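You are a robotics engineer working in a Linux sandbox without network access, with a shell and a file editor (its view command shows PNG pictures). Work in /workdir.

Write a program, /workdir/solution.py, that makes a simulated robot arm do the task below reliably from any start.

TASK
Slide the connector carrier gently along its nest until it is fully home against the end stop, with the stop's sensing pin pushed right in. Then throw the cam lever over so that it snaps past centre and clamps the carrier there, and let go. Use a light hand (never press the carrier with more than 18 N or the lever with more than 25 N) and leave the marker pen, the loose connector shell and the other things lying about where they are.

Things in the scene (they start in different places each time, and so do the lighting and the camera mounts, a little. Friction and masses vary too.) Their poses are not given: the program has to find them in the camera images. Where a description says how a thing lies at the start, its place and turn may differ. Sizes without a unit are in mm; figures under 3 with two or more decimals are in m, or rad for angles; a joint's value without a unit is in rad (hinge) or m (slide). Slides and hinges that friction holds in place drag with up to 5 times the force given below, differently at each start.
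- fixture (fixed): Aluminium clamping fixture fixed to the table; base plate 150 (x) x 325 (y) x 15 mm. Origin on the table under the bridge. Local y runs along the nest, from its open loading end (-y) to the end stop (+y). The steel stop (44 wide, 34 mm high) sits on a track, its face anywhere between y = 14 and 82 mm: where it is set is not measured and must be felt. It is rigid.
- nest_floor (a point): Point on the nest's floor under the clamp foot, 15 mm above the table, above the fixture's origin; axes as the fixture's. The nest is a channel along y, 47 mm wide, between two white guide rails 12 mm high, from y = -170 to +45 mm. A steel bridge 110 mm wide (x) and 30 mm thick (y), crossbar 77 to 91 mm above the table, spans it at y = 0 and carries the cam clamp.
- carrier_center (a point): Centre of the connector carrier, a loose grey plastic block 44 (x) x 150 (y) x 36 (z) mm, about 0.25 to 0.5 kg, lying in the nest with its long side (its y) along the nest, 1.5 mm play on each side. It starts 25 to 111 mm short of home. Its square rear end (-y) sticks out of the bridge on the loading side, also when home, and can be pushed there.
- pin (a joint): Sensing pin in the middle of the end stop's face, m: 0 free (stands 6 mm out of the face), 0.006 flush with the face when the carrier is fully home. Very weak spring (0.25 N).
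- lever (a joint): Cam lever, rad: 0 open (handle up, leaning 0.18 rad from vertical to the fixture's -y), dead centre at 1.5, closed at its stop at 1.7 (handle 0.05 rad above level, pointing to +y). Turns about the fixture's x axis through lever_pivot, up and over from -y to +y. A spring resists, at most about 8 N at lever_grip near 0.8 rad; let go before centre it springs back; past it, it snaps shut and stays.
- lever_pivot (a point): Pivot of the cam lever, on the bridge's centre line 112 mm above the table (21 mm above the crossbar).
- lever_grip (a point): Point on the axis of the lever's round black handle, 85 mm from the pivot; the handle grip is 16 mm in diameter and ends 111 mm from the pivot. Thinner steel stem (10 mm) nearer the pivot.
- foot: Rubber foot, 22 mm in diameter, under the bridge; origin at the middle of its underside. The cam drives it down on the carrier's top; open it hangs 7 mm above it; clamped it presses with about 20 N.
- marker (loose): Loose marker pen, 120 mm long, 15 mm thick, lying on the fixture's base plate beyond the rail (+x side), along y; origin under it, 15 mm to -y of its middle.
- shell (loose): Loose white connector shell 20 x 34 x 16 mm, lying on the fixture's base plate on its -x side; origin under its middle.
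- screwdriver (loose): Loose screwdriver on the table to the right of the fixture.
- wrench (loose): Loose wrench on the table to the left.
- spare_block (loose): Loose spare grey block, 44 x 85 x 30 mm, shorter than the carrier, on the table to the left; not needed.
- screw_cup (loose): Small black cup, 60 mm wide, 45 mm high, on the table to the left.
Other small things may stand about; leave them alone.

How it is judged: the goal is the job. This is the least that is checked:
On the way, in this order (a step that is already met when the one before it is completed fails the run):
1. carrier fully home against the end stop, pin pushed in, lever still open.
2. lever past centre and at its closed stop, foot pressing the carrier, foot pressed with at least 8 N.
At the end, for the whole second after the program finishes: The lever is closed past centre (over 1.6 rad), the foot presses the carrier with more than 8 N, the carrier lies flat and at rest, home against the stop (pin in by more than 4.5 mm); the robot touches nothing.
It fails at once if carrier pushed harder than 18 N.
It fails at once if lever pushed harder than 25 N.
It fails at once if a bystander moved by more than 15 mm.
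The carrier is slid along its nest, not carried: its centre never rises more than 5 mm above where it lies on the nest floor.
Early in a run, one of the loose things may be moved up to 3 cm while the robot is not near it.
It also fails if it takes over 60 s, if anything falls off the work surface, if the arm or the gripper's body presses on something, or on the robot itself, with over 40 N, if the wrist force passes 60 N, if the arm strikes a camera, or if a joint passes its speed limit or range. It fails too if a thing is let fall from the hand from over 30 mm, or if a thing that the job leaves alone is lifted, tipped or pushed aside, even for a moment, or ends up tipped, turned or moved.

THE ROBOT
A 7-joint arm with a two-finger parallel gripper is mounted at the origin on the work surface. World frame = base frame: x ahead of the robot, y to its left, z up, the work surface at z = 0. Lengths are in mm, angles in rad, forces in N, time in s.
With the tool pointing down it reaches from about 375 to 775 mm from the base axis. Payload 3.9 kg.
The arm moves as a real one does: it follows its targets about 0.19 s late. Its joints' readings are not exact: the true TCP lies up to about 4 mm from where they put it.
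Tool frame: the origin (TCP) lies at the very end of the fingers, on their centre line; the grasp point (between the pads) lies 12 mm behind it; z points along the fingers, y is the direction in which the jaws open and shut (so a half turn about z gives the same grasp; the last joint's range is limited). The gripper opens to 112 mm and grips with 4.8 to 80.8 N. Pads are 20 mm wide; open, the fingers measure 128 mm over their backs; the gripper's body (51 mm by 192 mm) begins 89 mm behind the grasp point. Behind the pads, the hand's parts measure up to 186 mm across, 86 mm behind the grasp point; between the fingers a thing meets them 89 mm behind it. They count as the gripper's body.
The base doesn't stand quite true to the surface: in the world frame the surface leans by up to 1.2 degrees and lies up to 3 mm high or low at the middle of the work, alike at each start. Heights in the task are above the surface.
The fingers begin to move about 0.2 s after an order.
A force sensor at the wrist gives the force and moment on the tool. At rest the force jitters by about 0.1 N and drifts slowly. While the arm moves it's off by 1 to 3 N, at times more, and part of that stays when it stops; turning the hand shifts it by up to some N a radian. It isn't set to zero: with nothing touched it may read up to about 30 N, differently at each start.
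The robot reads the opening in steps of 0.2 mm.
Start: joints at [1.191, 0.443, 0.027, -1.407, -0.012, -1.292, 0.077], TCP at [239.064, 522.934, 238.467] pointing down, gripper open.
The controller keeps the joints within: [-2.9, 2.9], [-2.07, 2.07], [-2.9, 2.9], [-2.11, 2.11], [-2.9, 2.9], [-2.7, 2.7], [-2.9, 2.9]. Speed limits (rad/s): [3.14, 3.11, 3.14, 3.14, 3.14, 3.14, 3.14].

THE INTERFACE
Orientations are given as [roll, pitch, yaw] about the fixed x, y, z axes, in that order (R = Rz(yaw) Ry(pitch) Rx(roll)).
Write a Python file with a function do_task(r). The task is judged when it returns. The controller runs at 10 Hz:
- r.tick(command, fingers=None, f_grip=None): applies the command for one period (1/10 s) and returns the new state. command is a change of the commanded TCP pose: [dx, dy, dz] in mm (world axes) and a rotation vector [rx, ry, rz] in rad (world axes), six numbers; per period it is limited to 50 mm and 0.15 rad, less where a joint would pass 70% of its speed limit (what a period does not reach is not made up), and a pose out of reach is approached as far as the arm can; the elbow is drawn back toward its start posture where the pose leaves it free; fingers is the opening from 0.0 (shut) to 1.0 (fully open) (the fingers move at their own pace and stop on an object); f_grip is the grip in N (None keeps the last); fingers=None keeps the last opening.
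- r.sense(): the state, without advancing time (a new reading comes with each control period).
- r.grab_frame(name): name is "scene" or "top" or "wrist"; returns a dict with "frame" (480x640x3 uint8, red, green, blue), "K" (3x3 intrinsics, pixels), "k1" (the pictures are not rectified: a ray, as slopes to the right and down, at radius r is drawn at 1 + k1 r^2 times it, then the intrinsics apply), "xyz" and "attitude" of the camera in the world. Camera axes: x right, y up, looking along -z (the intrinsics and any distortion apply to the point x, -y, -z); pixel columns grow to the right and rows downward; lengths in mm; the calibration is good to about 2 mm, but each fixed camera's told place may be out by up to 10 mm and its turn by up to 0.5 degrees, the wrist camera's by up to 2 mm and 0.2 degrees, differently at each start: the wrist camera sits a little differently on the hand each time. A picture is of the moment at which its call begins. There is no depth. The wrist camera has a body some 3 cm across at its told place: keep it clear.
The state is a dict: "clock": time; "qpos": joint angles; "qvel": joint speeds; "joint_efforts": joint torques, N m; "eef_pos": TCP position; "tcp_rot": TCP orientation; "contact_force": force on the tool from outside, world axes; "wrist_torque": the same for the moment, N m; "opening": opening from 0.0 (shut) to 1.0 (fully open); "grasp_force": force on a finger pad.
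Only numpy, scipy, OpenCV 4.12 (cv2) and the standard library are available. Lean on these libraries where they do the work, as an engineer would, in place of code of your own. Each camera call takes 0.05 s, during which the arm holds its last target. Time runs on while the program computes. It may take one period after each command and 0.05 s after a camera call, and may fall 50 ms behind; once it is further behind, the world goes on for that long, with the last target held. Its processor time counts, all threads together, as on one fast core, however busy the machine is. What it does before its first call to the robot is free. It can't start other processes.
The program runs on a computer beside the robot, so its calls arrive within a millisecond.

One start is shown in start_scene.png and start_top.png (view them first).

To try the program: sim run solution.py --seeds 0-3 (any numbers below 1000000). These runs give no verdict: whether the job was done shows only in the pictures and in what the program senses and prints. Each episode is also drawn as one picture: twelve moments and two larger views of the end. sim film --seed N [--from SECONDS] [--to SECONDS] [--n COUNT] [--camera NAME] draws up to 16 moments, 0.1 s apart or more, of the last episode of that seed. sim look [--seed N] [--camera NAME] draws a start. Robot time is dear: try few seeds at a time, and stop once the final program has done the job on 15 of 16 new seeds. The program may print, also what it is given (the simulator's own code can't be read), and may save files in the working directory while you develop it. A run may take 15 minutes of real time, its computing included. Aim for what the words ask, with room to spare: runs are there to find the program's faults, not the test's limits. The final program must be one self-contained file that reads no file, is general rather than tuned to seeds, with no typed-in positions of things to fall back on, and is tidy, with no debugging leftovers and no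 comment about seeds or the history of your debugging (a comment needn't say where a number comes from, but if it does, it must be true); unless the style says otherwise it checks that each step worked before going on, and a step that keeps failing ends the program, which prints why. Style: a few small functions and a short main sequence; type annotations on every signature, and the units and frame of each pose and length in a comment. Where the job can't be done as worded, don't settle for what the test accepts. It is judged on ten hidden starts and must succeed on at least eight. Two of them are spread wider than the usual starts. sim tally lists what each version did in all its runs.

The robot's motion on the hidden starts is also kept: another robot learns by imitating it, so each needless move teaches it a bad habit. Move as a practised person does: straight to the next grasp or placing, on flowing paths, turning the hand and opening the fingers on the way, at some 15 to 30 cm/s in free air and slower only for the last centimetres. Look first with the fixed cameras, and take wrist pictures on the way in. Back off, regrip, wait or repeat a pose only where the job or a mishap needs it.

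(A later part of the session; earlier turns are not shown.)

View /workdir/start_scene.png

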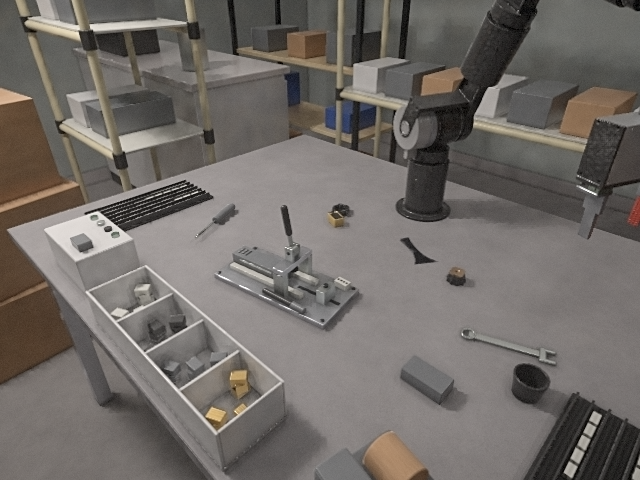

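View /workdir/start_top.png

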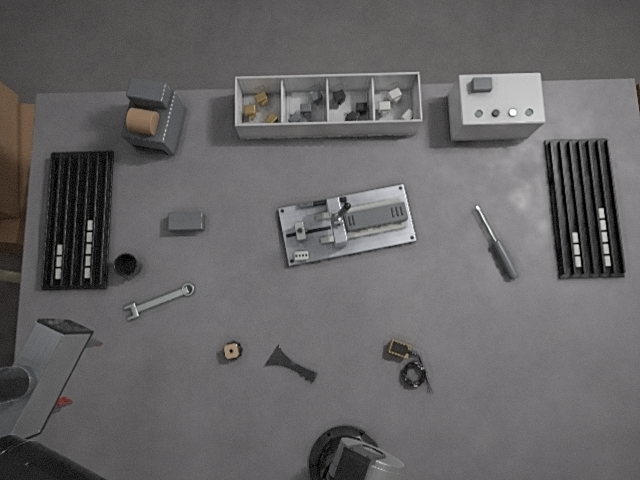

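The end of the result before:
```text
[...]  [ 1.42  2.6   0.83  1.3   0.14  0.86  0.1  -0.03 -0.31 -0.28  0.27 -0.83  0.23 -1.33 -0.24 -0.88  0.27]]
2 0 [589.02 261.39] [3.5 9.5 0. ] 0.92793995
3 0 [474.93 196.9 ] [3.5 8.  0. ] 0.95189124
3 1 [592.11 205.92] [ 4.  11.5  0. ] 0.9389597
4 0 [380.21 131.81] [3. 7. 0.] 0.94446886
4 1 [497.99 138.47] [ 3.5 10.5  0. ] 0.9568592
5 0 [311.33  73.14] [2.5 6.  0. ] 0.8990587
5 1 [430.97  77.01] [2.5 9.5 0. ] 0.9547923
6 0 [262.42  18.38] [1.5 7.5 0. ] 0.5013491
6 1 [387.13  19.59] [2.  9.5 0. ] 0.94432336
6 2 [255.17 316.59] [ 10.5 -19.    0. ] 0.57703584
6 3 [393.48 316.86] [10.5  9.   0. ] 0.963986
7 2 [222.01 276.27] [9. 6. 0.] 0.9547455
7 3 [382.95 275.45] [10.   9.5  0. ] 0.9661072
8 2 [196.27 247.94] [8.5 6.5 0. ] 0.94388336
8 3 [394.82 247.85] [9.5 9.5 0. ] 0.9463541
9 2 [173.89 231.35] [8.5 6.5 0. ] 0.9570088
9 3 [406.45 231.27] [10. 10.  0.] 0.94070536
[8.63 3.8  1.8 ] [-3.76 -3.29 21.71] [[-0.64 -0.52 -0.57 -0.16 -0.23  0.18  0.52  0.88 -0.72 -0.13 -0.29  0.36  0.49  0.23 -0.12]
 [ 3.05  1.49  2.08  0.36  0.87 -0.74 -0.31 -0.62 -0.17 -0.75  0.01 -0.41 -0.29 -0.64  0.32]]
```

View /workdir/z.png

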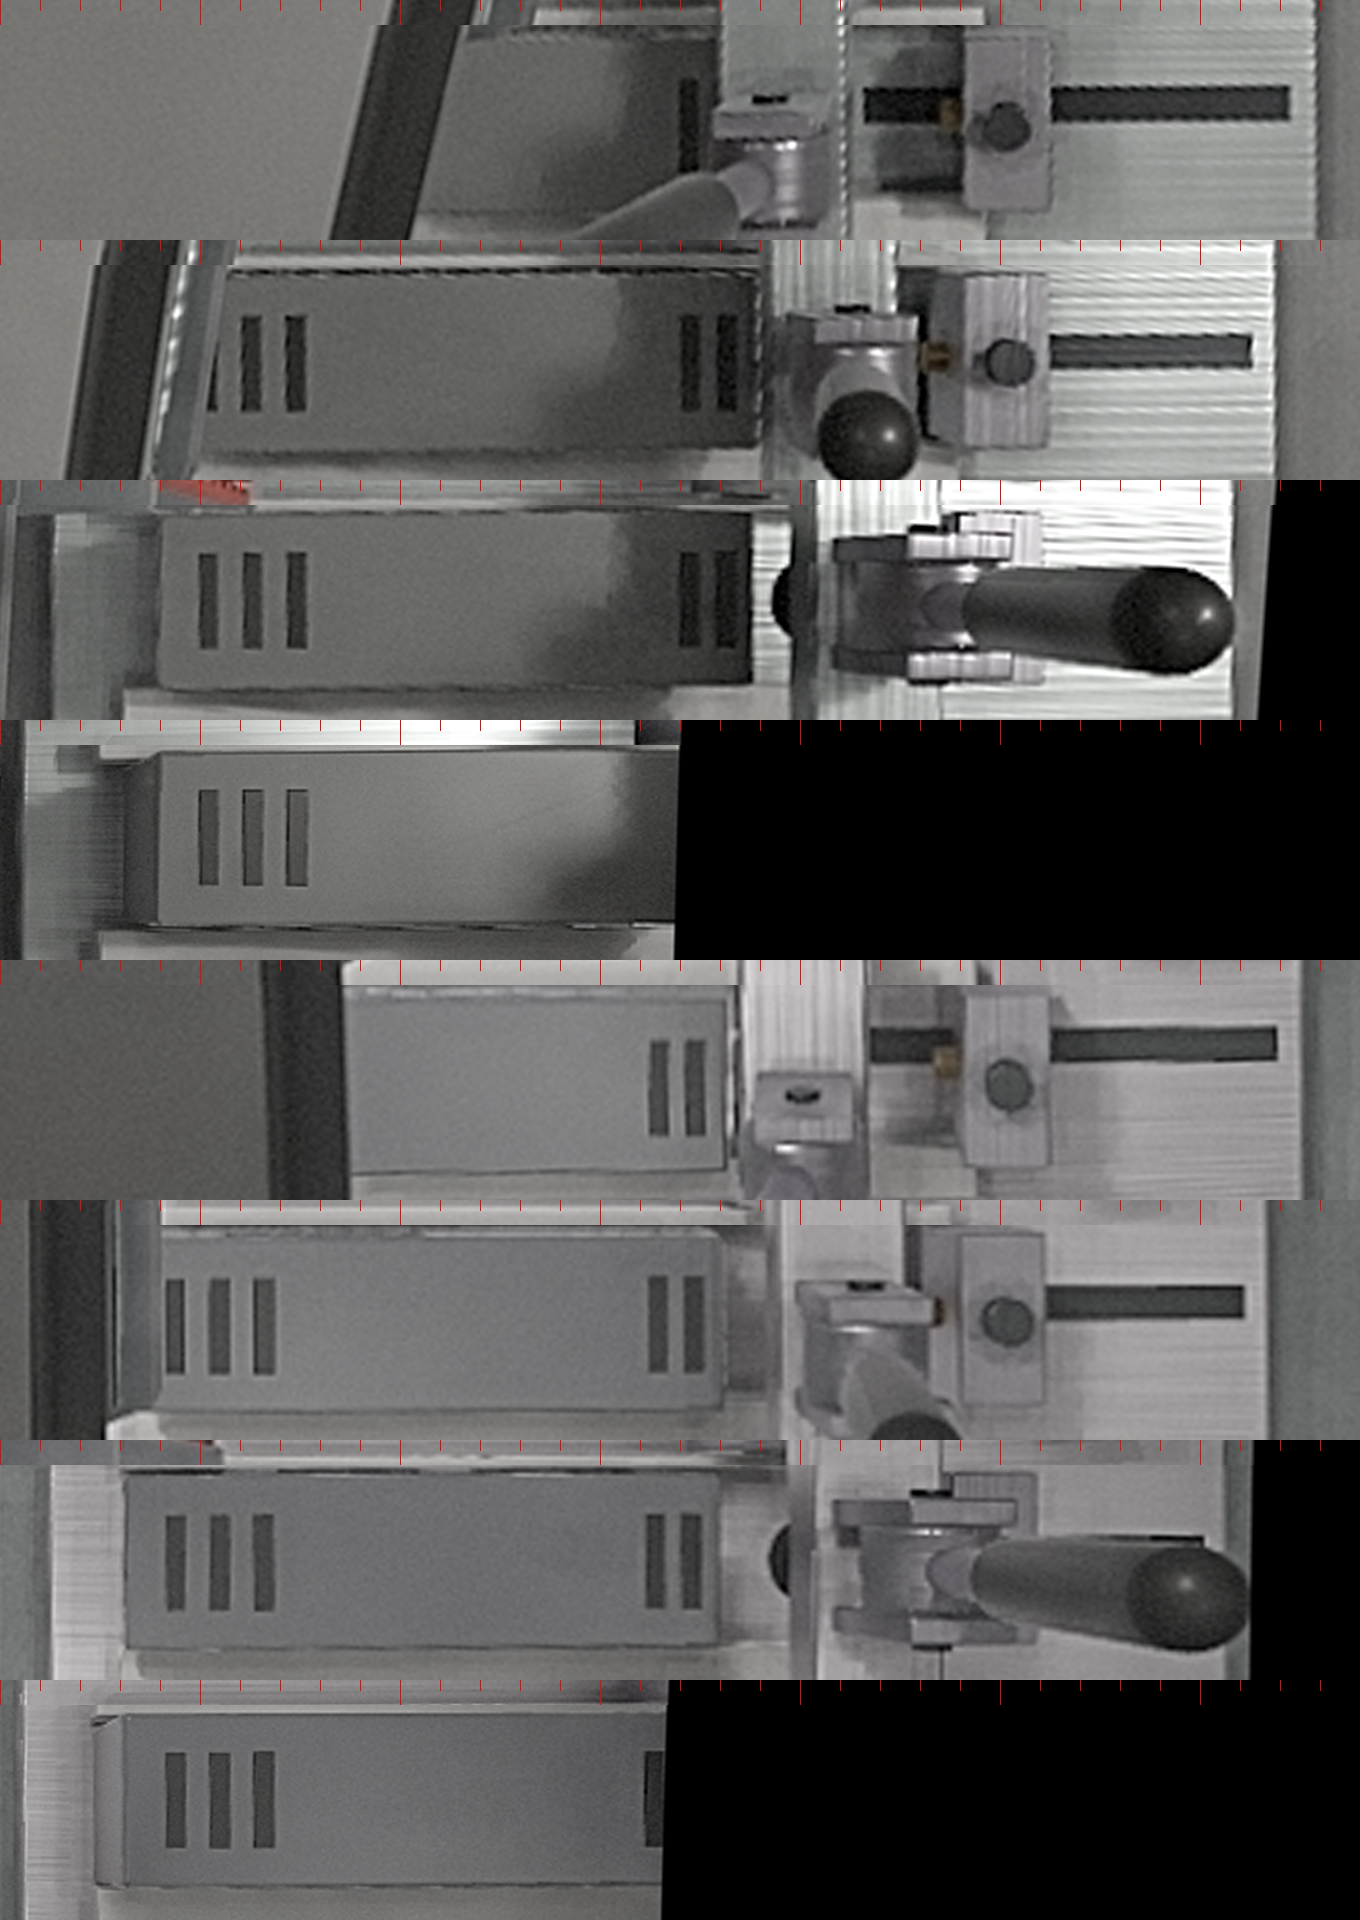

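```bash
cd /workdir; cat > solution.py <<'E'
"""Push the connector carrier home with the shut fingertips, then throw the cam lever.

Lengths are in mm, angles in rad, forces in N, times in s. "World" is the robot's base
frame. "Fixture" has its origin on the table under the bridge, y along the nest towards
the stop and z up.
"""
from dataclasses import dataclass, field
from typing import Any, Callable, Iterator

import cv2
import numpy as np
from scipy.interpolate import BPoly
from scipy.optimize import least_squares
from scipy.spatial.transform import Rotation

Vec = np.ndarray
Shot = dict[str, Any]

# Things looked for and touched: mm, fixture frame.
SCREWS = np.array([[-65, 125, 16], [65, 125, 16], [-65, -180, 16], [65, -180, 16]], float)
SCREW_RADIUS = 5.0            # dark screw heads in the plate's corners
TRACK_END = (114.0, 127.0)    # y range of the dark track that the stop never covers
STOP_RANGE = (14.0, 82.0)     # y of the stop's face
STOP_SCREW = (11.0, 52.0)     # dark screw on the stop: distance behind the face, z
STOP_SCREW_RADIUS = 6.0
CARRIER_LENGTH = 150.0
CARRIER_TOP = 51.0
SLOTS = (12.0, 23.0, 34.0)    # dark 24 x 5 slots on the carrier, from its rear end
PIVOT = np.array([0.0, 0.0, 112.0])
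HANDLE_RADIUS = 8.0
LEVER_LEAN = 0.18             # rad from vertical to -y when open

# The hand: mm and rad.
TILT = 0.4                    # leans to the fixture's -y, keeping body and camera off the lever
TIP_HALF = 10.0               # from the TCP to the fingertips' edge, along tool x
PUSH_Z = 34.0                 # TCP height while pushing, fixture frame
THROW_RADIUS = 82.0           # from the pivot to the fingertips on the handle
THROW_END = 1.62              # lever angle between dead centre and its stop

PERIOD = 0.1                  # s
LAG = 0.2                     # s by which the arm trails its targets
TRAVEL_SPEED, SLIDE_SPEED, FEEL_SPEED = 280.0, 50.0, 6.0  # mm/s
HOME_FORCE, LEVER_LIMIT = 7.0, 18.0                       # N
GOOD_MATCH = 0.75             # normalised correlation


class StepFailed(Exception):
    """A step did not work; the message says why."""


@dataclass
class Fixture:
    """What is known of the fixture."""
    rot: Rotation                  # fixture axes in the world
    pos: Vec                       # fixture origin, mm, world
    rear: float | None = None      # y of the carrier's rear end, mm, fixture
    stop: float | None = None      # y of the stop's face, mm, fixture
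    stop_match: float = GOOD_MATCH
    rays: list[Vec] = field(default_factory=list)  # screw (fixture), camera, sighting (world)

    def world(self, point: Any) -> Vec:
        """Fixture points to world points, mm."""
        return np.asarray(point, float) @ self.rot.as_matrix().T + self.pos

    def local(self, point: Vec) -> Vec:
        """World points to fixture points, mm."""
        return (point - self.pos) @ self.rot.as_matrix()

    def hand(self) -> Rotation:
        """Working attitude of the tool in the world: pointing down and to the fixture's +y."""
        return self.rot * Rotation.from_euler("xzx", [np.pi, np.pi / 2, TILT])


class Arm:
    """The robot, with its commanded TCP pose (mm, world) and its latest state."""

    def __init__(self, r: Any) -> None:
        self.r = r
        self.state = r.sense()
        self.pos = np.array(self.state["eef_pos"], float)
        self.rot = Rotation.from_euler("xyz", self.state["tcp_rot"])

    def step(self, pos: Vec, rot: Rotation) -> None:
        """Command a TCP pose (mm, world) for one period, fingers shut."""
        turn = (rot * self.rot.inv()).as_rotvec()
        self.state = self.r.tick(np.r_[pos - self.pos, turn], fingers=0.0)
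        self.pos, self.rot = pos, rot

    def force(self, fx: Fixture) -> Vec:
        """Wrist force reading, N, fixture axes, not zeroed."""
        return fx.rot.inv().apply(self.state["contact_force"])

    def progress(self, duration: float) -> Iterator[float]:
        """Share of a move's way (0 to 1) due at each period, easing in and out."""
        time = np.linspace(0.0, duration, 200)
        ramp = min(0.7, duration / 2)
        way = np.cumsum(np.sin(np.clip(np.minimum(time, duration - time) / ramp, 0, 1) * np.pi / 2))
        start, due = self.r.sense()["clock"], 0.0
        while due < duration:
            due = self.r.sense()["clock"] + PERIOD - start
            yield float(np.interp(due, time, way / way[-1]))


# ---------------------------------------------------------------- seeing

def project(shot: Shot, points: Vec) -> Vec:
    """World points (mm) to pixels (column, row)."""
    cam = (points - shot["xyz"]) @ Rotation.from_euler("xyz", shot["attitude"]).as_matrix()
    slope = cam[..., :2] / cam[..., 2:] * [-1, 1]
    slope *= 1 + shot["k1"] * (slope ** 2).sum(-1, keepdims=True)
    return slope * np.diag(shot["K"])[:2] + shot["K"][:2, 2]


def plan_view(shot: Shot, fx: Fixture, xs: Vec, ys: Vec, z: float) -> Vec:
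    """Grey picture of the plane at height z; rows are xs, columns ys (mm, fixture)."""
    grid = np.stack(np.broadcast_arrays(xs[:, None], ys[None, :], z), -1)
    pixels = project(shot, fx.world(grid)).astype(np.float32)
    grey = cv2.cvtColor(shot["frame"], cv2.COLOR_RGB2GRAY)
    return cv2.remap(grey, pixels, None, cv2.INTER_CUBIC).astype(np.float32)


def span(low: float, high: float, pitch: float) -> Vec:
    """Evenly spaced values from low to high inclusive."""
    return np.arange(low, high + pitch / 2, pitch)


def disc(radius: float, pitch: float) -> Vec:
    """Template of a dark disc on a light ground; radius and pixel pitch in mm."""
    half = round((radius + 3) / pitch) * pitch
    axis = span(-half, half, pitch)
    edge = (np.hypot(axis[:, None], axis) - radius) / (2 * pitch)
    return np.clip(edge + 0.5, 0, 1).astype(np.float32)


def match(shot: Shot, fx: Fixture, template: Vec, xs: Vec, ys: Vec, z: float) -> Vec:
    """Correlation of a template centred at each of xs by ys at height z (mm, fixture)."""
    pitch = xs[1] - xs[0]
    dx, dy = (np.array(template.shape) - 1) / 2 * pitch
    view = plan_view(shot, fx, span(xs[0] - dx, xs[-1] + dx, pitch),
                     span(ys[0] - dy, ys[-1] + dy, pitch), z)
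    return cv2.matchTemplate(view, template, cv2.TM_CCOEFF_NORMED)


def peak(score: Vec, xs: Vec, ys: Vec) -> tuple[float, float, float]:
    """The best score and its x and y."""
    i, j = np.unravel_index(score.argmax(), score.shape)
    return float(score[i, j]), float(xs[i]), float(ys[j])


def find_fixture(shot: Shot) -> Fixture | None:
    """Search the arm's reach in a fixed camera's picture for the four corner screws."""
    pitch, margin = 2.0, 84  # mm per cell; cells round the searched plate centres
    xs = span(350 - margin * pitch, 800 + margin * pitch, pitch)
    ys = span(-350 - margin * pitch, 350 + margin * pitch, pitch)
    table = Fixture(Rotation.identity(), np.zeros(3))
    spots = match(shot, table, disc(SCREW_RADIUS, pitch), xs, ys, SCREWS[0, 2])
    spots = cv2.dilate(spots, np.ones((2, 2)), anchor=(0, 0)) / 2 + cv2.dilate(spots, None) / 2
    centre = SCREWS.mean(0) * [1, 1, 0]
    found = []
    for yaw in span(0, np.pi, 0.012):
        corners = Rotation.from_euler("z", yaw).apply(SCREWS - centre)[:, :2]
        cells = np.round(corners / pitch).astype(int) + margin
        score = sum(spots[i:i + len(xs) - 2 * margin, j:j + len(ys) - 2 * margin] for i, j in cells)
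        found.append((*peak(score / 4, xs[margin:], ys[margin:]), yaw))
    score, x, y, yaw = max(found)
    if score < 0.65:
        return None
    turns = [Rotation.from_euler("z", yaw + half) for half in (0, np.pi)]
    ways = [Fixture(rot, np.array([x, y, 0]) - rot.apply(centre)) for rot in turns]
    return max(ways, key=lambda fx: track_contrast(shot, fx))


def track_contrast(shot: Shot, fx: Fixture) -> float:
    """How much darker the stop's track is than the plate beside it, in grey levels."""
    left, middle, right = plan_view(shot, fx, span(-11, 11, 11), span(*TRACK_END, 1), 15.0).mean(1)
    return float(min(left, right) - middle)


def sight_screws(shot: Shot, fx: Fixture) -> None:
    """Add a ray for each corner screw that a wrist picture shows, sought in pairs."""
    reach = 6.0 if fx.rays else 26.0
    shifts = span(-reach, reach, 0.5)
    for pair in (SCREWS[:2], SCREWS[2:]):
        column, row = project(shot, fx.world(pair)).T
        if column.min() < 10 or column.max() > 630 or row.min() < 10 or row.max() > 330:
            continue  # off the picture or behind the gripper's body
        maps = [match(shot, fx, disc(SCREW_RADIUS, 0.5), x + shifts, y + shifts, z) for x, y, z in pair]
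        _, dx, dy = peak(sum(cv2.dilate(m, np.ones((9, 9))) for m in maps), shifts, shifts)
        near = np.hypot(shifts[:, None] - dx, shifts - dy) < 6
        peaks = [peak(m * near, shifts, shifts) for m in maps]
        if fx.rays or min(peaks)[0] > GOOD_MATCH:
            fx.rays += [np.array([screw, shot["xyz"], fx.world(screw + [x, y, 0])])
                        for screw, (score, x, y) in zip(pair, peaks) if score > GOOD_MATCH]


def fit_pose(fx: Fixture) -> None:
    """Move the fixture's pose onto the rays; it is expected to lie nearly level at z = 0."""
    screws, cameras, seen = np.array(fx.rays).transpose(1, 0, 2)
    distance = np.linalg.norm(seen - cameras, axis=1, keepdims=True)
    along = (seen - cameras) / distance
    spread = (distance / 350) ** 2  # mm: near sightings count for more
    yaw = fx.rot.as_euler("xyz")[2]

    def misfit(pose: Vec) -> Vec:
        points = Rotation.from_euler("xyz", pose[3:]).apply(screws) + pose[:3]
        off_ray = np.cross(points - cameras, along) / spread
        return np.r_[off_ray.ravel(), pose[2] / 4, pose[3:5] / 0.012]

    pose = least_squares(misfit, np.r_[fx.pos, 0, 0, yaw], x_scale=[1, 1, 1, 0.01, 0.01, 0.01],
                         loss="soft_l1", f_scale=2.0, ftol=1e-3, max_nfev=10).x
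    fx.pos, fx.rot = pose[:3], Rotation.from_euler("xyz", pose[3:])


def sight_carrier(shot: Shot, fx: Fixture) -> None:
    """Update the carrier's rear end from its three slots, if the picture shows them."""
    x, y = span(-17, 17, 1.0)[:, None], span(3, 43, 1.0)
    outside = np.maximum(abs(x) - 12, abs(y[:, None] - SLOTS).min(1) - 2.5)
    template = np.clip(outside / 2 + 0.5, 0, 1).astype(np.float32)
    xs, ys = span(-4, 4, 1.0), span(-200, -55, 1.0)
    score, _, middle = peak(match(shot, fx, template, xs, ys, CARRIER_TOP), xs, ys)
    if score > GOOD_MATCH:
        fx.rear = middle - SLOTS[1]


def sight_stop(shot: Shot, fx: Fixture) -> None:
    """Update the stop's face from the screw on top of it, keeping the clearest sighting."""
    behind, z = STOP_SCREW
    xs, ys = span(-3, 3, 0.5), span(STOP_RANGE[0] - 4, STOP_RANGE[1] + 4, 0.5)
    score, _, face = peak(match(shot, fx, disc(STOP_SCREW_RADIUS, 0.5), xs, ys + behind, z), xs, ys)
    if score > fx.stop_match:
        fx.stop, fx.stop_match = face, score


def look_from_wrist(r: Any, fx: Fixture) -> None:
    """Refine the fixture, the carrier and the stop with one wrist picture."""
    shot = r.grab_frame("wrist")
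    known = len(fx.rays)
    sight_screws(shot, fx)
    if len(fx.rays) > known:
        fit_pose(fx)
    if fx.rays:
        beyond_bridge = fx.local(shot["xyz"])[1] > 0
        (sight_stop if beyond_bridge else sight_carrier)(shot, fx)


# ---------------------------------------------------------------- moving

def curve(points: Vec) -> tuple[Callable[[float], Vec], float]:
    """A Bezier curve through control points (mm): position by share of its length, and the length."""
    bezier, u = BPoly(np.asarray(points)[:, None], [0, 1]), np.linspace(0, 1, 100)
    way = np.r_[0, np.cumsum(np.linalg.norm(np.diff(bezier(u), axis=0), axis=1))]
    return lambda share: bezier(np.interp(share * way[-1], way, u)), float(way[-1])


def glide(arm: Arm, fx: Fixture, points: list[Any], speed: float) -> None:
    """Move along a curve from the present target via control points (mm, fixture), at mm/s."""
    path, length = curve(np.vstack([arm.pos, fx.world(points)]))
    for share in arm.progress(length / speed + 0.4):
        arm.step(path(share), fx.hand())


def survey(r: Any) -> Fixture:
    """Find the fixture and the carrier with the fixed cameras."""
    for name in ("top", "scene", "top"):
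        shot = r.grab_frame(name)
        fx = find_fixture(shot)
        if fx is not None:
            sight_carrier(shot, fx)
            return fx
    raise StepFailed("the fixed cameras do not show the fixture")


def approach(arm: Arm, fx: Fixture) -> None:
    """Swing over the fixture and down behind the carrier, taking wrist pictures on the way."""
    start, start_rot = arm.pos, arm.rot

    def controls() -> Vec:
        y = (SCREWS[2, 1] if fx.rear is None else fx.rear) - TIP_HALF - 14
        return np.vstack([start, fx.world([[-60, 60, 310], [0, y - 25, 310], [0, y, PUSH_Z]])])

    points, attitude = controls(), fx.hand()
    for count, share in enumerate(arm.progress(curve(points)[1] / TRAVEL_SPEED + 0.7)):
        points += 0.4 * (controls() - points)  # new sightings bend the path smoothly
        attitude = Rotation.from_rotvec(0.4 * (fx.hand() * attitude.inv()).as_rotvec()) * attitude
        turn = (attitude * start_rot.inv()).as_rotvec() * min(1.0, share / 0.8)
        arm.step(curve(points)[0](share), Rotation.from_rotvec(turn) * start_rot)
        _, y, z = fx.local(arm.state["eef_pos"])
        if count % 3 == 0 and y < 200 and z > 100:
            look_from_wrist(arm.r, fx)
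        if z < 130 and (len(fx.rays) < 4 or fx.rear is None):
            raise StepFailed("the wrist camera did not show the fixture and the carrier")


def push_home(arm: Arm, fx: Fixture) -> None:
    """Slide the carrier briskly to near the stop, then slowly until the stop is felt."""
    behind = CARRIER_LENGTH + TIP_HALF * np.cos(TILT)  # from the carrier's front to the TCP
    nearest, farthest = STOP_RANGE if fx.stop is None else (fx.stop, fx.stop)
    y, speed, readings = fx.local(arm.pos)[1], 0.0, []
    print('est', fx.rear, fx.stop, fx.stop_match, len(fx.rays), fx.pos, fx.rot.as_euler('xyz'))
    while y < farthest - behind + 12:
        readings.append(-arm.force(fx)[1])
        if readings[-1] - np.median(readings[:5]) > HOME_FORCE:
            break
        to_go = nearest - behind - 6 - y
        speed = min(speed + 15, SLIDE_SPEED, max(FEEL_SPEED, 3 * to_go))
        y += speed * PERIOD
        arm.step(fx.world([0, y, PUSH_Z]), fx.hand())
    else:
        raise StepFailed("the stop was not felt")
    print('felt', fx.local(arm.state['eef_pos'])[1] + behind, y + behind)


def on_handle(angle: float, gap: float = 0.0) -> Vec:
    """TCP (mm, fixture) with the fingertips a gap (mm) behind the handle at a lever angle (rad)."""
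    lean = angle - LEVER_LEAN
    along, ahead = np.array([0, np.sin(lean), np.cos(lean)]), np.array([0, np.cos(lean), -np.sin(lean)])
    standoff = HANDLE_RADIUS + TIP_HALF * abs(np.cos(TILT + lean)) + gap
    return PIVOT + THROW_RADIUS * along - standoff * ahead


def throw_lever(arm: Arm, fx: Fixture) -> None:
    """Rise from the carrier to the handle, push it over centre and lift off."""
    here, ready = fx.local(arm.pos), on_handle(0.0, gap=10.0)
    glide(arm, fx, [here + [0, -25, 5], ready + [0, -45, -10], ready], 200.0)
    for share in arm.progress(2.4):
        angle = -0.12 + share * (THROW_END + 0.12)
        arm.step(fx.world(on_handle(max(angle, 0.0), gap=max(-angle, 0.0) * THROW_RADIUS)), fx.hand())
    for _ in range(3):
        arm.step(arm.pos, arm.rot)
    glide(arm, fx, [fx.local(arm.pos) + 60 * np.array([0, -np.sin(TILT), np.cos(TILT)])], 150.0)
    for _ in range(3):
        arm.step(arm.pos, arm.rot)
    arm.r.grab_frame("wrist")


def do_task(r: Any) -> None:
    """Seat the carrier and clamp it."""
    try:
        fx = survey(r)
        arm = Arm(r)
        approach(arm, fx)
        push_home(arm, fx)
        throw_lever(arm, fx)
    except StepFailed as reason:
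        print(f"Stopped: {reason}")
E
cat > rec.py <<'E'

import pickle as _pk, time as _tm
_do=do_task; _FX=[]
_sv=survey
def survey(r):
    fx=_sv(r);_FX.append(fx);return fx
class _Rec:
    def __init__(s,r): s.r=r;s.log=[];s.shots=[]
    def sense(s): return s.r.sense()
    def tick(s,c,**k):
        st=s.r.tick(c,**k);s.log.append((np.array(c),st,__import__('sys')._getframe(2).f_code.co_name));return st
    def grab_frame(s,n):
        t=s.r.sense()['clock'];f=s.r.grab_frame(n);s.shots.append((n,t,f));return f
def do_task(r):
    R=_Rec(r)
    try:_do(R)
    finally:
        fx=_FX[0] if _FX else None
        R.grab_frame('scene')
        name=f'/workdir/d/r{_tm.time_ns()}.pkl';print(name)
        _pk.dump(dict(log=R.log,shots=R.shots,fx=fx and dict(R=fx.rot.as_matrix(),t=fx.pos,rear=fx.rear,stop=fx.stop)),open(name,'wb'))
E
cat > t1.py <<'E'
from solution import *
import pickle,glob,time
np.set_printoptions(precision=2,suppress=True,linewidth=200)
for f in sorted(glob.glob('d/p*.pkl')):
    d=pickle.load(open(f,'rb'))
    for n in('top','scene'):
        t=time.process_time();fx=find_fixture(d[n]);t=time.process_time()-t
        if fx: sight_carrier(d[n],fx);sight_stop(d[n],fx);print(n,round(t,2),fx.pos,fx.rot.as_euler('xyz')[2].round(3),fx.rear,fx.stop,round(fx.stop_match,2),track_contrast(d[n],fx))
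        else: print(n,None)
for f in sorted(glob.glob('d/f*.pkl')):
    d=pickle.load(open(f,'rb'));fx=find_fixture(d['top']);print(fx.hand().as_euler('xyz'))
    class R:
        def grab_frame(s,n):return sh
    for sh,s in d['shots'][:10]:
        t=time.process_time();look_from_wrist(R(),fx);print(round(time.process_time()-t,3),len(fx.rays),fx.pos,fx.rot.as_euler('xyz')*100,fx.rear,fx.stop,fx.stop_match)
E
OMP_NUM_THREADS=1 python3 t1.py
```

```text
top 0.06 [569.91  55.43   0.  ] -0.07 -174.0 46.0 0.91 137.14285278320312
scene 0.05 [571.91  65.43   0.  ] -0.07 -177.0 None 0.75 97.14286041259766
top 0.04 [555.58 109.45   0.  ] -0.058 -177.0 43.0 0.91 94.21427917480469
scene 0.04 [571.58  99.45   0.  ] -0.058 -175.0 None 0.75 82.92857360839844
top 0.04 [545.4  109.11   0.  ] 0.168 -160.0 77.5 0.91 124.92857360839844
scene 0.04 [527.4  103.11   0.  ] 0.168 -162.0 None 0.75 89.28571319580078
top 0.04 [552.53 107.12   0.  ] -0.166 -165.0 65.5 0.9 118.64286804199219
scene 0.04 [544.86 119.07   0.  ] -0.178 -163.0 65.5 0.75 110.78571319580078
top 0.04 [624.08  37.62   0.  ] -0.538 -166.0 40.5 0.9 125.14286041259766
scene 0.04 [624.08  31.62   0.  ] -0.538 None 45.0 0.81 82.42857360839844
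top 0.04 [612.35  71.45   0.  ] 0.06 -159.0 40.5 0.89 119.99999237060547
scene 0.04 [614.68  63.47   0.  ] 0.048 -161.0 44.5 0.78 119.07142639160156
top 0.04 [649.36  41.37   0.  ] 0.096 -165.0 60.5 0.92 90.85713195800781
scene 0.04 [657.36  43.37   0.  ] 0.096 -168.0 None 0.75 109.21427917480469
top 0.04 [493.93 185.5    0.  ] 0.002 -168.0 74.5 0.9 141.42857360839844
scene 0.04 [486.26 191.5    0.  ] -0.01 -169.0 None 0.75 89.35714721679688
[ 3.14 -0.4   1.63]
0.0 0 [612.35  71.45   0.  ] [0. 0. 6.] None None 0.75
0.0 0 [612.35  71.45   0.  ] [0. 0. 6.] None None 0.75
0.008 2 [618.64  78.76  -0.14] [-0.02  0.02  7.48] None None 0.75
0.005 4 [618.83  78.22  -0.48] [-0.05  0.    7.72] None 40.0 0.7898510694503784
0.004 6 [618.11  78.13  -0.22] [-0.03  0.03  7.58] None 39.5 0.8469289541244507
0.004 8 [617.74  78.    -0.22] [-0.02  0.04  7.59] None 39.5 0.8469289541244507
0.007 11 [616.75  77.71  -0.07] [ 0.01 -0.02  7.12] -160.0 39.5 0.8469289541244507
0.005 13 [616.3   77.32   0.96] [-0.43 -0.04  6.86] -160.0 39.5 0.8469289541244507
0.005 15 [616.12  77.04   1.62] [-0.67 -0.11  6.83] -160.0 39.5 0.8469289541244507
0.005 17 [616.    76.84   1.97] [-0.74 -0.25  6.85] -160.0 39.5 0.8469289541244507
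[-3.14 -0.4   1.03]
0.0 0 [624.08  37.62   0.  ] [  0.     0.   -53.76] None None 0.75
0.0 0 [624.08  37.62   0.  ] [  0.     0.   -53.76] None None 0.75
0.0 0 [624.08  37.62   0.  ] [  0.     0.   -53.76] None None 0.75
0.008 2 [636.56  43.01   0.15] [  0.02  -0.03 -51.47] None None 0.75
0.004 4 [636.15  42.7   -0.1 ] [ -0.01  -0.04 -51.5 ] None 39.5 0.8521291017532349
0.004 6 [635.89  42.48  -0.38] [ -0.04  -0.07 -51.43] -169.0 39.5 0.8521291017532349
0.007 8 [635.07  42.36   0.13] [ -0.07  -0.05 -51.75] -169.0 39.5 0.8521291017532349
0.005 10 [634.49  42.06   1.18] [ -0.12  -0.02 -51.76] -168.0 39.5 0.8521291017532349
0.004 12 [634.19  41.96   1.73] [ -0.15  -0.07 -51.72] -168.0 39.5 0.8521291017532349
0.004 14 [634.04  41.92   2.11] [ -0.24  -0.03 -51.73] -168.0 39.5 0.8521291017532349
```

```bash
cd /workdir; cat > show.py <<'E'
import pickle,glob,sys,numpy as np,cv2
np.set_printoptions(precision=1,suppress=True,linewidth=200,sign=' ',floatmode='fixed')
f=sys.argv[1];d=pickle.load(open(f,'rb'));R,t=d['fx']['R'],d['fx']['t'];print(d['fx'])
p=np.array([238.86,522.63,237.83]);f0=None
for c,s,n in d['log']:
    p=p+c[:3]
    if n=='push_home' and f0 is None:f0=s['contact_force']@R
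    if f0 is not None or len(sys.argv)>2:print(n[:8],f"{s['clock']:.2f}",(p-t)@R,(s['eef_pos']-t)@R,s['contact_force']@R-(0 if f0 is None else f0))
E
cat solution.py rec.py > dev.py; sim run dev.py --seeds 0; python3 show.py $(ls d/r*.pkl|tail -1) 1
```

```text
seed 0: ran (14.95 s)
  peaks (forces smoothed over 0.04 s; joint_speed as a share of its limit): {'wrist_N': 11.36, 'joint_speed': 0.36}
  printed:
    est -161.0 76.0 0.906325101852417 12 [541.19762413 110.54814639   1.32654158] [-0.00441033 -0.00145493  0.19089005]
    felt 78.24681485915737 81.83747455480521
    /workdir/d/r1799225682598336222.pkl
seed 0 drawn, picture: /workdir/pics/film_11_0.png
1 run
{'R': array([[ 1.0, -0.2, -0.0],
       [ 0.2,  1.0,  0.0],
       [ 0.0, -0.0,  1.0]]), 't': array([ 541.2,  110.5,    1.3]), 'rear': -161.0, 'stop': 76.0}
approach 0.15 [-217.0  457.7  239.4] [-218.3  460.9  238.9] [  4.7   6.0 -11.2]
approach 0.25 [-213.6  449.3  240.9] [-218.3  460.9  238.9] [  4.1   6.3 -11.9]
approach 0.35 [-208.3  436.1  243.1] [-216.7  457.7  239.6] [  4.6   8.0 -10.8]
approach 0.45 [-201.3  418.7  246.0] [-213.2  447.9  241.1] [  4.6   6.6 -10.8]
approach 0.55 [-193.2  397.9  249.4] [-207.0  433.8  244.0] [  4.4   6.9 -12.3]
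approach 0.65 [-184.2  374.9  253.0] [-199.8  416.5  247.2] [  4.3   7.7 -11.0]
approach 0.75 [-174.9  350.7  256.6] [-191.5  396.1  250.6] [  2.7   5.9 -10.4]
approach 0.85 [-165.6  326.3  260.1] [-182.5  373.4  254.4] [  4.5   5.1 -10.9]
approach 0.95 [-156.5  301.9  263.3] [-173.2  349.7  258.1] [  3.6   5.4 -11.7]
approach 1.05 [-147.5  277.3  266.3] [-163.9  325.4  261.5] [  4.3   6.4 -10.8]
approach 1.15 [-138.6  252.7  269.1] [-154.8  301.0  264.8] [  4.9   6.1 -11.0]
approach 1.25 [-129.7  228.0  271.5] [-145.7  276.4  267.8] [  3.8   6.3 -10.7]
approach 1.35 [-121.1  203.3  273.7] [-136.7  251.9  270.5] [  3.7   7.1 -12.4]
approach 1.45 [-112.5  178.4  275.4] [-126.8  227.7  273.0] [  3.7   5.1 -11.0]
approach 1.55 [-104.0  153.6  276.7] [-117.1  203.2  275.1] [  4.2   7.1 -10.2]
approach 1.65 [-95.7 128.6 277.5] [-110.0  177.7  275.6] [ 4.7  7.1 -9.9]
approach 1.80 [-83.6  91.5 277.5] [-100.0  142.3  278.6] [  3.1   6.8 -10.8]
approach 1.90 [-75.6  66.7 276.6] [-92.2 119.6 280.5] [  4.1   6.4 -10.4]
approach 2.00 [-67.6  41.9 274.9] [-83.1  92.3 280.4] [  3.8   5.8 -10.3]
approach 2.15 [-55.8   4.7 270.2] [-71.7  56.2 278.5] [  2.9   7.2 -11.1]
approach 2.25 [-48.0 -19.9 265.5] [-63.8  32.8 276.8] [ 4.0  6.7 -9.2]
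approach 2.35 [-40.5 -44.2 259.1] [-55.2   3.8 273.1] [  3.8   6.0 -10.9]
approach 2.50 [-30.0 -79.7 245.9] [-44.9 -33.3 265.3] [  2.7   6.2 -10.9]
approach 2.60 [ -23.4 -102.1  234.0] [-37.5 -55.6 258.9] [  2.7   5.8 -10.0]
approach 2.70 [ -17.3 -122.9  219.2] [-29.7 -81.3 248.3] [  3.4   6.7 -11.1]
approach 2.85 [  -9.7 -149.5  191.3] [ -21.1 -113.5  229.6] [ 3.1  5.0 -9.5]
approach 2.95 [  -5.7 -163.3  169.3] [ -15.4 -131.9  214.6] [ 4.2  5.8 -8.7]
approach 3.05 [  -2.6 -173.4  145.3] [ -11.5 -149.1  193.7] [ 2.9  4.4 -9.2]
approach 3.20 [   0.3 -182.7  108.0] [  -5.9 -166.7  161.9] [  2.2   5.5 -10.3]
approach 3.30 [   1.3 -185.3   84.7] [  -0.6 -176.4  140.5] [ 3.7  4.9 -9.9]
approach 3.40 [   1.8 -185.9   64.4] [   2.5 -183.1  114.9] [ 2.4  5.1 -9.9]
approach 3.55 [   1.2 -185.3   43.3] [   3.2 -186.6   82.7] [  3.2   5.2 -11.4]
approach 3.65 [   0.7 -184.9   35.7] [   3.8 -187.5   66.4] [  2.7   6.0 -11.1]
approach 3.75 [   0.4 -184.8   33.5] [   2.9 -187.1   52.0] [  3.0   6.0 -11.3]
approach 3.85 [   0.3 -184.9   33.7] [   1.9 -185.8   42.3] [  3.3   5.8 -10.6]
push_hom 3.95 [   0.0 -183.4   34.0] [   1.3 -185.1   37.8] [ 0.0  0.0  0.0]
push_hom 4.05 [   0.0 -180.4   34.0] [   0.8 -184.3   35.9] [ 0.1 -0.3  0.5]
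push_hom 4.15 [   0.0 -175.9   34.0] [   0.0 -182.1   33.9] [ 0.1 -0.6  0.5]
push_hom 4.25 [   0.0 -170.9   34.0] [  -1.0 -178.7   31.5] [ 0.3 -0.8  0.4]
push_hom 4.35 [   0.0 -165.9   34.0] [  -1.6 -175.4   31.1] [-0.1 -0.7 -0.3]
push_hom 4.45 [   0.0 -160.9   34.0] [  -1.5 -172.4   32.4] [ 0.4 -0.4  0.0]
push_hom 4.55 [   0.0 -155.9   34.0] [  -0.9 -167.8   33.5] [ 0.7 -0.6 -0.5]
push_hom 4.65 [   0.0 -150.9   34.0] [  -0.4 -161.9   34.1] [ 0.3 -1.0 -0.4]
push_hom 4.75 [   0.0 -145.9   34.0] [   0.0 -155.9   34.4] [-0.2 -1.5  0.2]
push_hom 4.85 [   0.0 -140.9   34.0] [   0.2 -150.4   34.6] [ 0.1 -1.4 -0.4]
push_hom 4.95 [   0.0 -135.9   34.0] [   0.2 -145.1   34.6] [ 0.3 -0.7 -0.3]
push_hom 5.05 [   0.0 -130.9   34.0] [   0.3 -140.0   34.6] [ 0.1 -1.1 -0.2]
push_hom 5.15 [   0.0 -125.9   34.0] [   0.3 -135.0   34.6] [-1.0 -1.1 -0.8]
push_hom 5.25 [   0.0 -120.9   34.0] [   0.3 -130.0   34.6] [-0.2 -1.9  0.0]
push_hom 5.35 [   0.0 -115.9   34.0] [   0.3 -125.0   34.6] [ 0.2 -0.7  0.3]
push_hom 5.45 [   0.0 -110.9   34.0] [   0.3 -119.9   34.6] [-0.1 -1.1  0.1]
push_hom 5.55 [   0.0 -105.9   34.0] [   0.2 -115.0   34.6] [ 0.2 -0.7  0.6]
push_hom 5.65 [   0.0 -100.9   34.0] [   0.2 -110.1   34.6] [-0.3 -0.8  0.1]
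push_hom 5.75 [  0.0 -97.4  34.0] [   0.2 -105.2   34.6] [ 0.3 -1.2  0.1]
push_hom 5.85 [  0.0 -94.9  34.0] [   0.2 -100.8   34.6] [ 0.3 -0.8 -0.3]
push_hom 5.95 [  0.0 -93.2  34.0] [  0.2 -97.4  34.6] [ 0.6 -1.1  0.0]
push_hom 6.05 [  0.0 -92.0  34.0] [  0.3 -94.9  34.7] [ 0.0 -0.7 -0.1]
push_hom 6.15 [  0.0 -91.2  34.0] [  0.3 -93.0  34.7] [ 0.2 -0.7 -0.2]
push_hom 6.25 [  0.0 -90.6  34.0] [  0.4 -91.5  34.7] [ 0.0 -0.7 -0.1]
push_hom 6.35 [  0.0 -90.0  34.0] [  0.4 -90.9  34.7] [ 0.2 -0.9  0.3]
push_hom 6.45 [  0.0 -89.4  34.0] [  0.3 -90.0  34.7] [ 0.1 -0.8  0.1]
push_hom 6.55 [  0.0 -88.8  34.0] [  0.4 -89.2  34.7] [-0.2 -1.2  0.2]
push_hom 6.65 [  0.0 -88.2  34.0] [  0.4 -88.4  34.7] [ 0.2 -1.0  0.2]
push_hom 6.75 [  0.0 -87.6  34.0] [  0.4 -87.7  34.6] [ 0.2 -0.8  0.4]
push_hom 6.85 [  0.0 -87.0  34.0] [  0.4 -86.9  34.7] [ 0.3 -1.0  0.4]
push_hom 6.95 [  0.0 -86.4  34.0] [  0.4 -86.2  34.6] [-0.1 -0.8  0.5]
push_hom 7.05 [  0.0 -85.8  34.0] [  0.4 -85.5  34.6] [-0.0 -1.2  0.3]
push_hom 7.15 [  0.0 -85.2  34.0] [  0.4 -84.8  34.6] [-0.0 -0.8  0.4]
push_hom 7.25 [  0.0 -84.6  34.0] [  0.4 -84.2  34.6] [ 0.0 -0.9 -0.1]
push_hom 7.35 [  0.0 -84.0  34.0] [  0.4 -83.6  34.6] [ 0.4 -1.1  0.3]
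push_hom 7.45 [  0.0 -83.4  34.0] [  0.4 -83.1  34.6] [ 0.3 -1.1  0.1]
push_hom 7.55 [  0.0 -82.8  34.0] [  0.4 -83.1  34.6] [ 0.5 -1.2  0.1]
push_hom 7.65 [  0.0 -82.2  34.0] [  0.3 -82.9  34.6] [ 0.3 -1.3  0.1]
push_hom 7.75 [  0.0 -81.6  34.0] [  0.3 -82.4  34.6] [ 0.2 -1.1 -0.1]
push_hom 7.85 [  0.0 -81.0  34.0] [  0.3 -81.9  34.6] [ 0.4 -1.2  0.1]
push_hom 7.95 [  0.0 -80.4  34.0] [  0.2 -81.4  34.6] [ 0.4 -1.1  0.1]
push_hom 8.05 [  0.0 -79.8  34.0] [  0.2 -81.3  34.6] [ 0.3 -2.4  0.2]
push_hom 8.15 [  0.0 -79.2  34.0] [  0.3 -81.2  34.6] [ 0.3 -3.8  0.5]
push_hom 8.25 [  0.0 -78.6  34.0] [  0.4 -81.1  34.6] [ 0.1 -5.8  0.8]
push_hom 8.35 [  0.0 -78.0  34.0] [  0.4 -81.0  34.6] [-0.2 -7.0  1.3]
push_hom 8.45 [  0.0 -77.4  34.0] [  0.4 -81.0  34.6] [-0.3 -7.7  1.5]
glide 8.55 [  0.0 -80.0  35.1] [  0.4 -81.0  34.6] [-0.3 -8.5  0.6]
glide 8.65 [  0.0 -84.7  41.3] [  0.4 -81.0  34.8] [-0.3 -6.3 -1.4]
glide 8.75 [  0.0 -88.1  53.4] [ -0.7 -81.3  36.5] [ 1.0 -3.2 -2.0]
glide 8.85 [  0.0 -89.3  69.8] [ -2.1 -82.6  44.2] [-0.7  0.5 -0.9]
glide 8.95 [  0.0 -88.5  89.1] [ -0.8 -85.5  57.4] [-1.5 -1.1 -0.5]
glide 9.05 [  0.0 -85.8 110.0] [  0.1 -86.7  74.2] [-0.8 -1.2  0.5]
glide 9.15 [  0.0 -81.1 130.9] [  0.2 -86.7  93.2] [ 0.8 -0.3  0.7]
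glide 9.25 [  0.0 -74.5 150.3] [ -0.1 -86.4 113.3] [ 0.1 -1.1  0.7]
glide 9.35 [  0.0 -66.4 166.7] [ -0.2 -83.2 133.3] [ 0.6 -0.9  0.3]
glide 9.45 [  0.0 -57.2 178.7] [ -0.1 -76.7 151.8] [ 0.3 -0.6  1.6]
glide 9.55 [  0.0 -48.6 185.2] [  0.2 -67.9 167.1] [ 0.4 -0.4  0.5]
glide 9.65 [  0.0 -43.1 187.4] [  0.3 -58.3 177.8] [ 0.6 -1.1  1.3]
glide 9.75 [  0.0 -42.0 187.7] [  0.1 -50.4 183.8] [-0.1 -0.3  0.8]
throw_le 9.85 [  0.0 -40.9 187.9] [  0.3 -45.6 186.7] [ 0.2  0.0  1.2]
throw_le 9.95 [  0.0 -38.4 188.4] [  0.7 -42.8 187.9] [-0.0 -0.3  0.6]
throw_le 10.05 [  0.0 -34.4 189.1] [  1.0 -40.7 188.8] [-0.1  0.0  0.2]
throw_le 10.15 [  0.0 -29.1 190.7] [  1.4 -37.8 190.1] [ 0.9 -0.0  0.4]
throw_le 10.25 [  0.0 -22.6 192.7] [  0.5 -33.4 191.2] [-0.5 -0.2  0.5]
throw_le 10.35 [  0.0 -15.1 194.4] [ -0.1 -27.7 192.4] [-0.4 -2.9  0.0]
throw_le 10.45 [  0.0  -7.1 195.4] [ -0.1 -22.0 193.7] [-0.4 -2.9 -0.6]
throw_le 10.55 [   0.0    1.0  195.6] [ -0.0 -14.6 194.9] [-0.3 -4.1 -0.5]
throw_le 10.65 [   0.0    9.2  195.0] [  0.1  -6.7 195.6] [-0.2 -5.6 -1.2]
throw_le 10.75 [   0.0   17.4  193.5] [   0.1    1.2  195.5] [-0.9 -6.6 -1.8]
throw_le 10.85 [   0.0   25.4  191.3] [   0.2    8.9  194.7] [-0.9 -7.6 -2.7]
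throw_le 10.95 [   0.0   33.2  188.2] [   0.2   16.5  193.1] [ 0.1 -8.7 -1.9]
throw_le 11.05 [   0.0   40.7  184.3] [   0.3   24.3  191.1] [ 0.1 -8.2  1.2]
throw_le 11.15 [   0.0   47.8  179.7] [   0.4   31.8  188.3] [-1.4 -9.0  0.3]
throw_le 11.25 [   0.0   54.3  174.4] [   0.5   38.6  185.0] [ -1.0 -10.2   0.1]
throw_le 11.35 [   0.0   60.4  168.4] [   0.8   45.1  181.8] [ -1.4 -10.2   1.1]
throw_le 11.45 [   0.0   65.8  161.9] [   1.2   51.2  178.3] [ -1.3 -12.1  -0.2]
throw_le 11.55 [   0.0   70.4  154.9] [   1.4   57.4  173.3] [ -1.3 -10.3   2.0]
throw_le 11.65 [   0.0   73.8  148.6] [   1.5   63.2  167.1] [-1.0 -9.3  3.5]
throw_le 11.75 [   0.0   76.2  143.6] [   1.4   68.5  160.8] [-1.2 -8.7  2.9]
throw_le 11.85 [   0.0   78.0  139.2] [   1.4   72.5  154.9] [-1.5 -7.2  2.9]
throw_le 11.95 [   0.0   79.1  135.9] [   1.4   75.8  149.9] [ 0.0 -6.0  2.2]
throw_le 12.05 [   0.0   79.7  133.9] [   1.4   78.4  145.8] [-0.8 -3.9  1.7]
throw_le 12.15 [   0.0   79.9  133.3] [   1.3   80.5  141.6] [ 0.5 -2.5  1.4]
throw_le 12.25 [   0.0   79.9  133.3] [   0.9   82.1  138.0] [ 0.4  0.1  0.7]
throw_le 12.35 [   0.0   79.9  133.3] [   0.3   83.0  135.8] [ 0.2  0.1  0.4]
throw_le 12.45 [   0.0   79.9  133.3] [   0.3   83.2  134.9] [-0.3  0.1  0.7]
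glide 12.55 [   0.0   79.0  135.4] [   0.1   82.0  134.3] [ 0.2  0.0  0.8]
glide 12.65 [   0.0   76.4  141.5] [   0.1   80.7  134.2] [ 0.3 -0.1  0.7]
glide 12.75 [   0.0   72.6  150.5] [ -1.8  79.9 134.6] [-0.8 -0.2  0.6]
glide 12.85 [   0.0   68.1  161.1] [ -2.7  79.3 139.4] [-0.5  0.3 -0.0]
glide 12.95 [   0.0   63.7  171.7] [ -1.5  76.4 149.9] [-0.0 -0.7  0.8]
glide 13.05 [   0.0   59.9  180.6] [ -0.3  71.2 161.7] [ 0.2 -0.7  0.9]
glide 13.15 [   0.0   57.4  186.5] [   0.3   65.5  172.4] [ 0.7 -0.9  0.5]
glide 13.25 [   0.0   56.5  188.5] [   0.5   61.2  180.8] [ 0.1 -0.4  0.7]
throw_le 13.35 [   0.0   56.5  188.5] [   0.5   58.6  185.8] [ 0.3 -0.5  1.1]
throw_le 13.45 [   0.0   56.5  188.5] [   0.4   57.4  188.0] [-0.2  0.3  1.0]
throw_le 13.55 [   0.0   56.5  188.5] [   0.2   57.1  188.6] [-0.1  0.1  0.5]
```

View /workdir/pics/film_11_0.png

```bash
cd /workdir; sim film --seed 0 --from 7.5 --to 14 --n 12 --camera wrist
```

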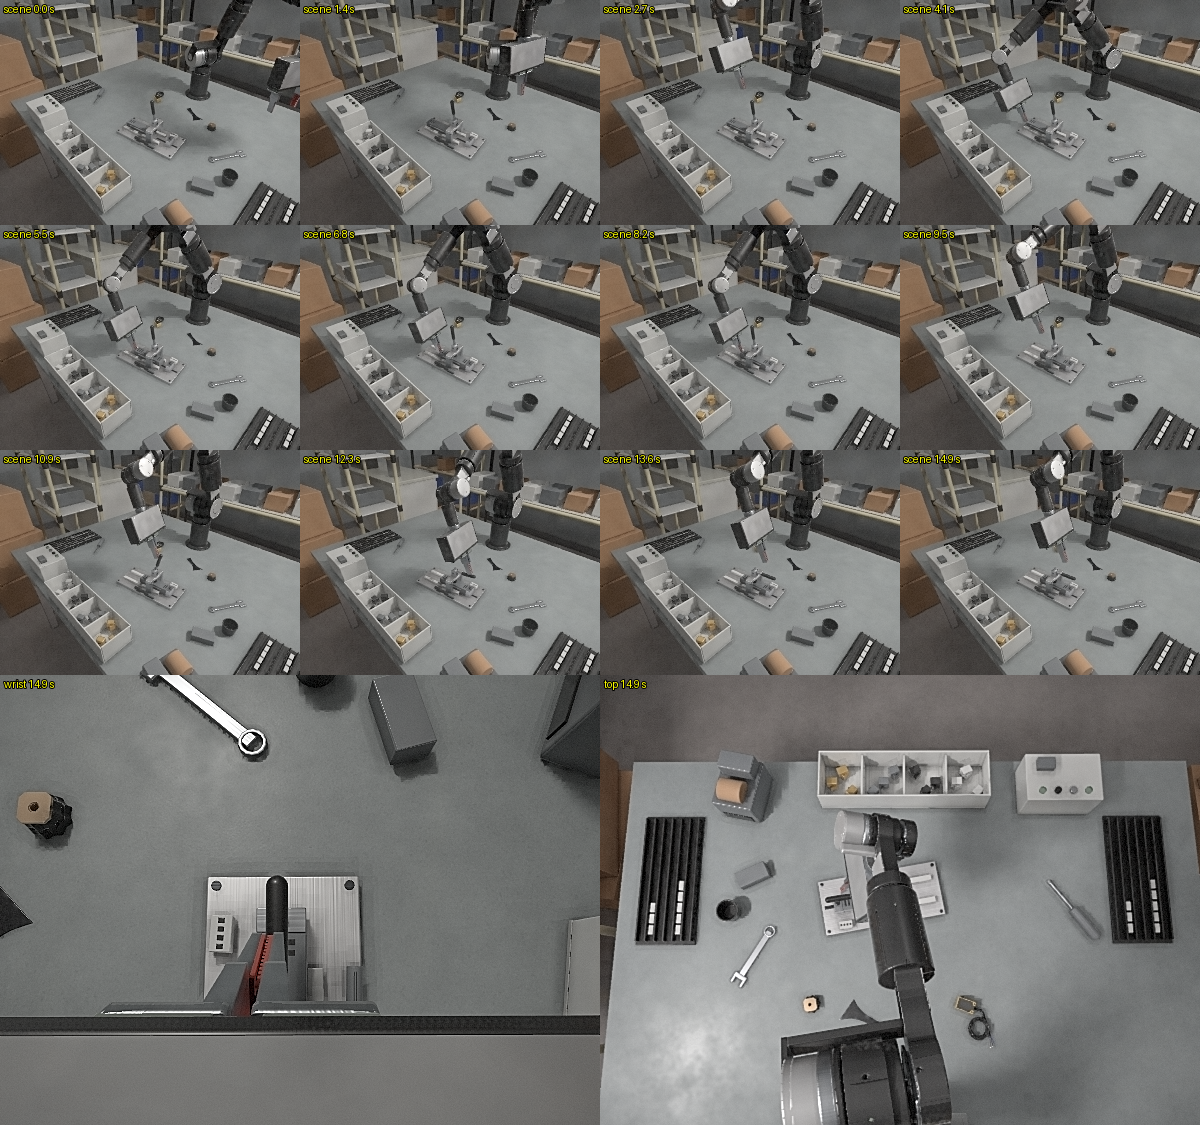

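```text
picture: /workdir/pics/part_0_0.png
```

View /workdir/pics/part_0_0.png

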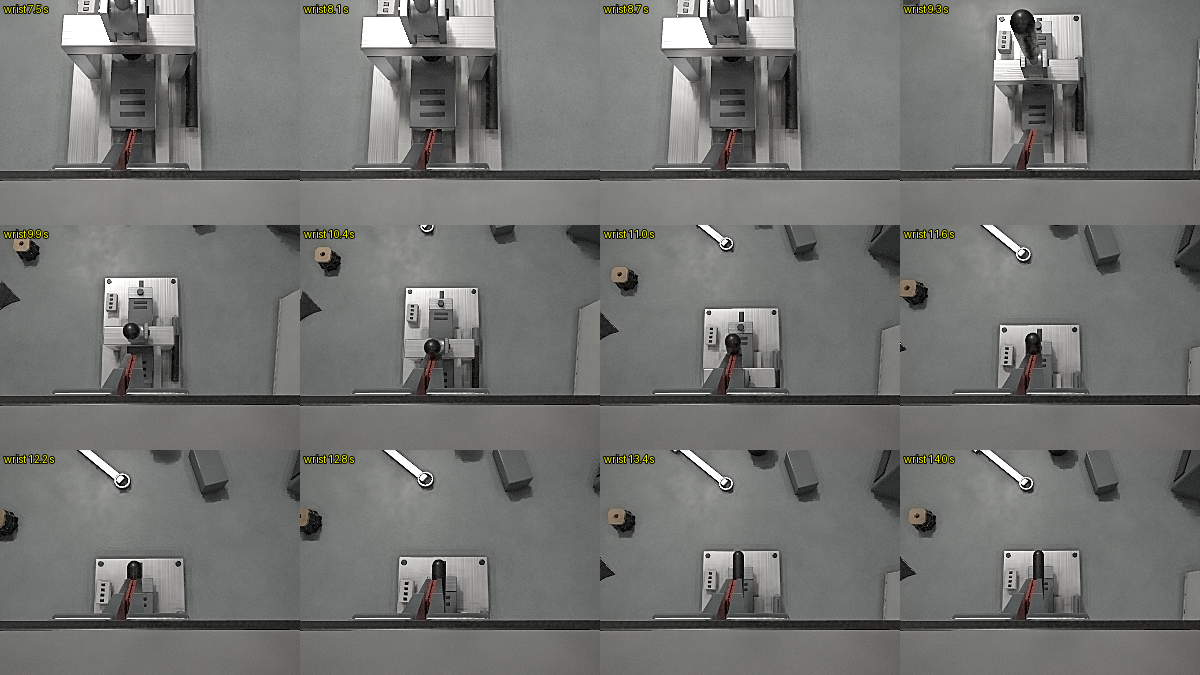

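```bash
cd /workdir; for s in $(seq 100 147); do sim look --seed $s --camera top; done | tail -2; ls pics | head -5
cat > kin.py <<'E'
import pickle,glob,numpy as np
from scipy.spatial.transform import Rotation as Rot
from scipy.optimize import least_squares
np.set_printoptions(precision=2,suppress=True,linewidth=200)
S=[s for f in glob.glob('d/f*.pkl') for s,_ in pickle.load(open(f,'rb'))['log']]+[s for f in glob.glob('d/r*.pkl') for _,s,_ in pickle.load(open(f,'rb'))['log']]
Q=np.array([s['qpos'] for s in S]);P=np.array([s['eef_pos'] for s in S]);RR=Rot.from_euler('xyz',[s['tcp_rot'] for s in S])
import itertools
def chain(Q,sg):
    R=Rot.identity(len(Q));out=[]
    for i in range(7):
        R=R*Rot.from_euler('zy'[i%2],(sg[i]*Q[:,i])[:,None]);out.append(R)
    return out
best=[]
for sg in itertools.product([1,-1],repeat=7):
    D=chain(Q,sg)[-1].inv()*RR;best.append(((D*D.mean().inv()).magnitude().std(),sg,D.mean()))
best.sort(key=lambda b:b[0]);e,sg,D=best[0];print(e,sg,D.as_rotvec())
def A(Q):
    C=chain(Q,sg);m=[c.as_matrix() for c in C]
    return np.stack([m[0][:,:,2],m[0][:,:,0],m[2][:,:,2],m[2][:,:,0],m[4][:,:,2],m[4][:,:,0],m[5][:,:,2],m[5][:,:,0]],-1)
L=np.linalg.lstsq(A(Q).reshape(-1,8),P.ravel(),rcond=None)[0];print(L,abs(A(Q)@L-P).max())
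E
python3 kin.py
```

```text
picture: /workdir/pics/look_47.png
picture: /workdir/pics/look_48.png
film_10_4.png
film_10_5.png
film_11_0.png
look_1.png
look_10.png
2.62141922081711e-16 (1, 1, 1, -1, 1, -1, 1) [ 0.   -0.    3.14]
[190.5  -28.61 449.32  32.92 399.49  -2.04 240.69  13.55] 40.22828166036712
```

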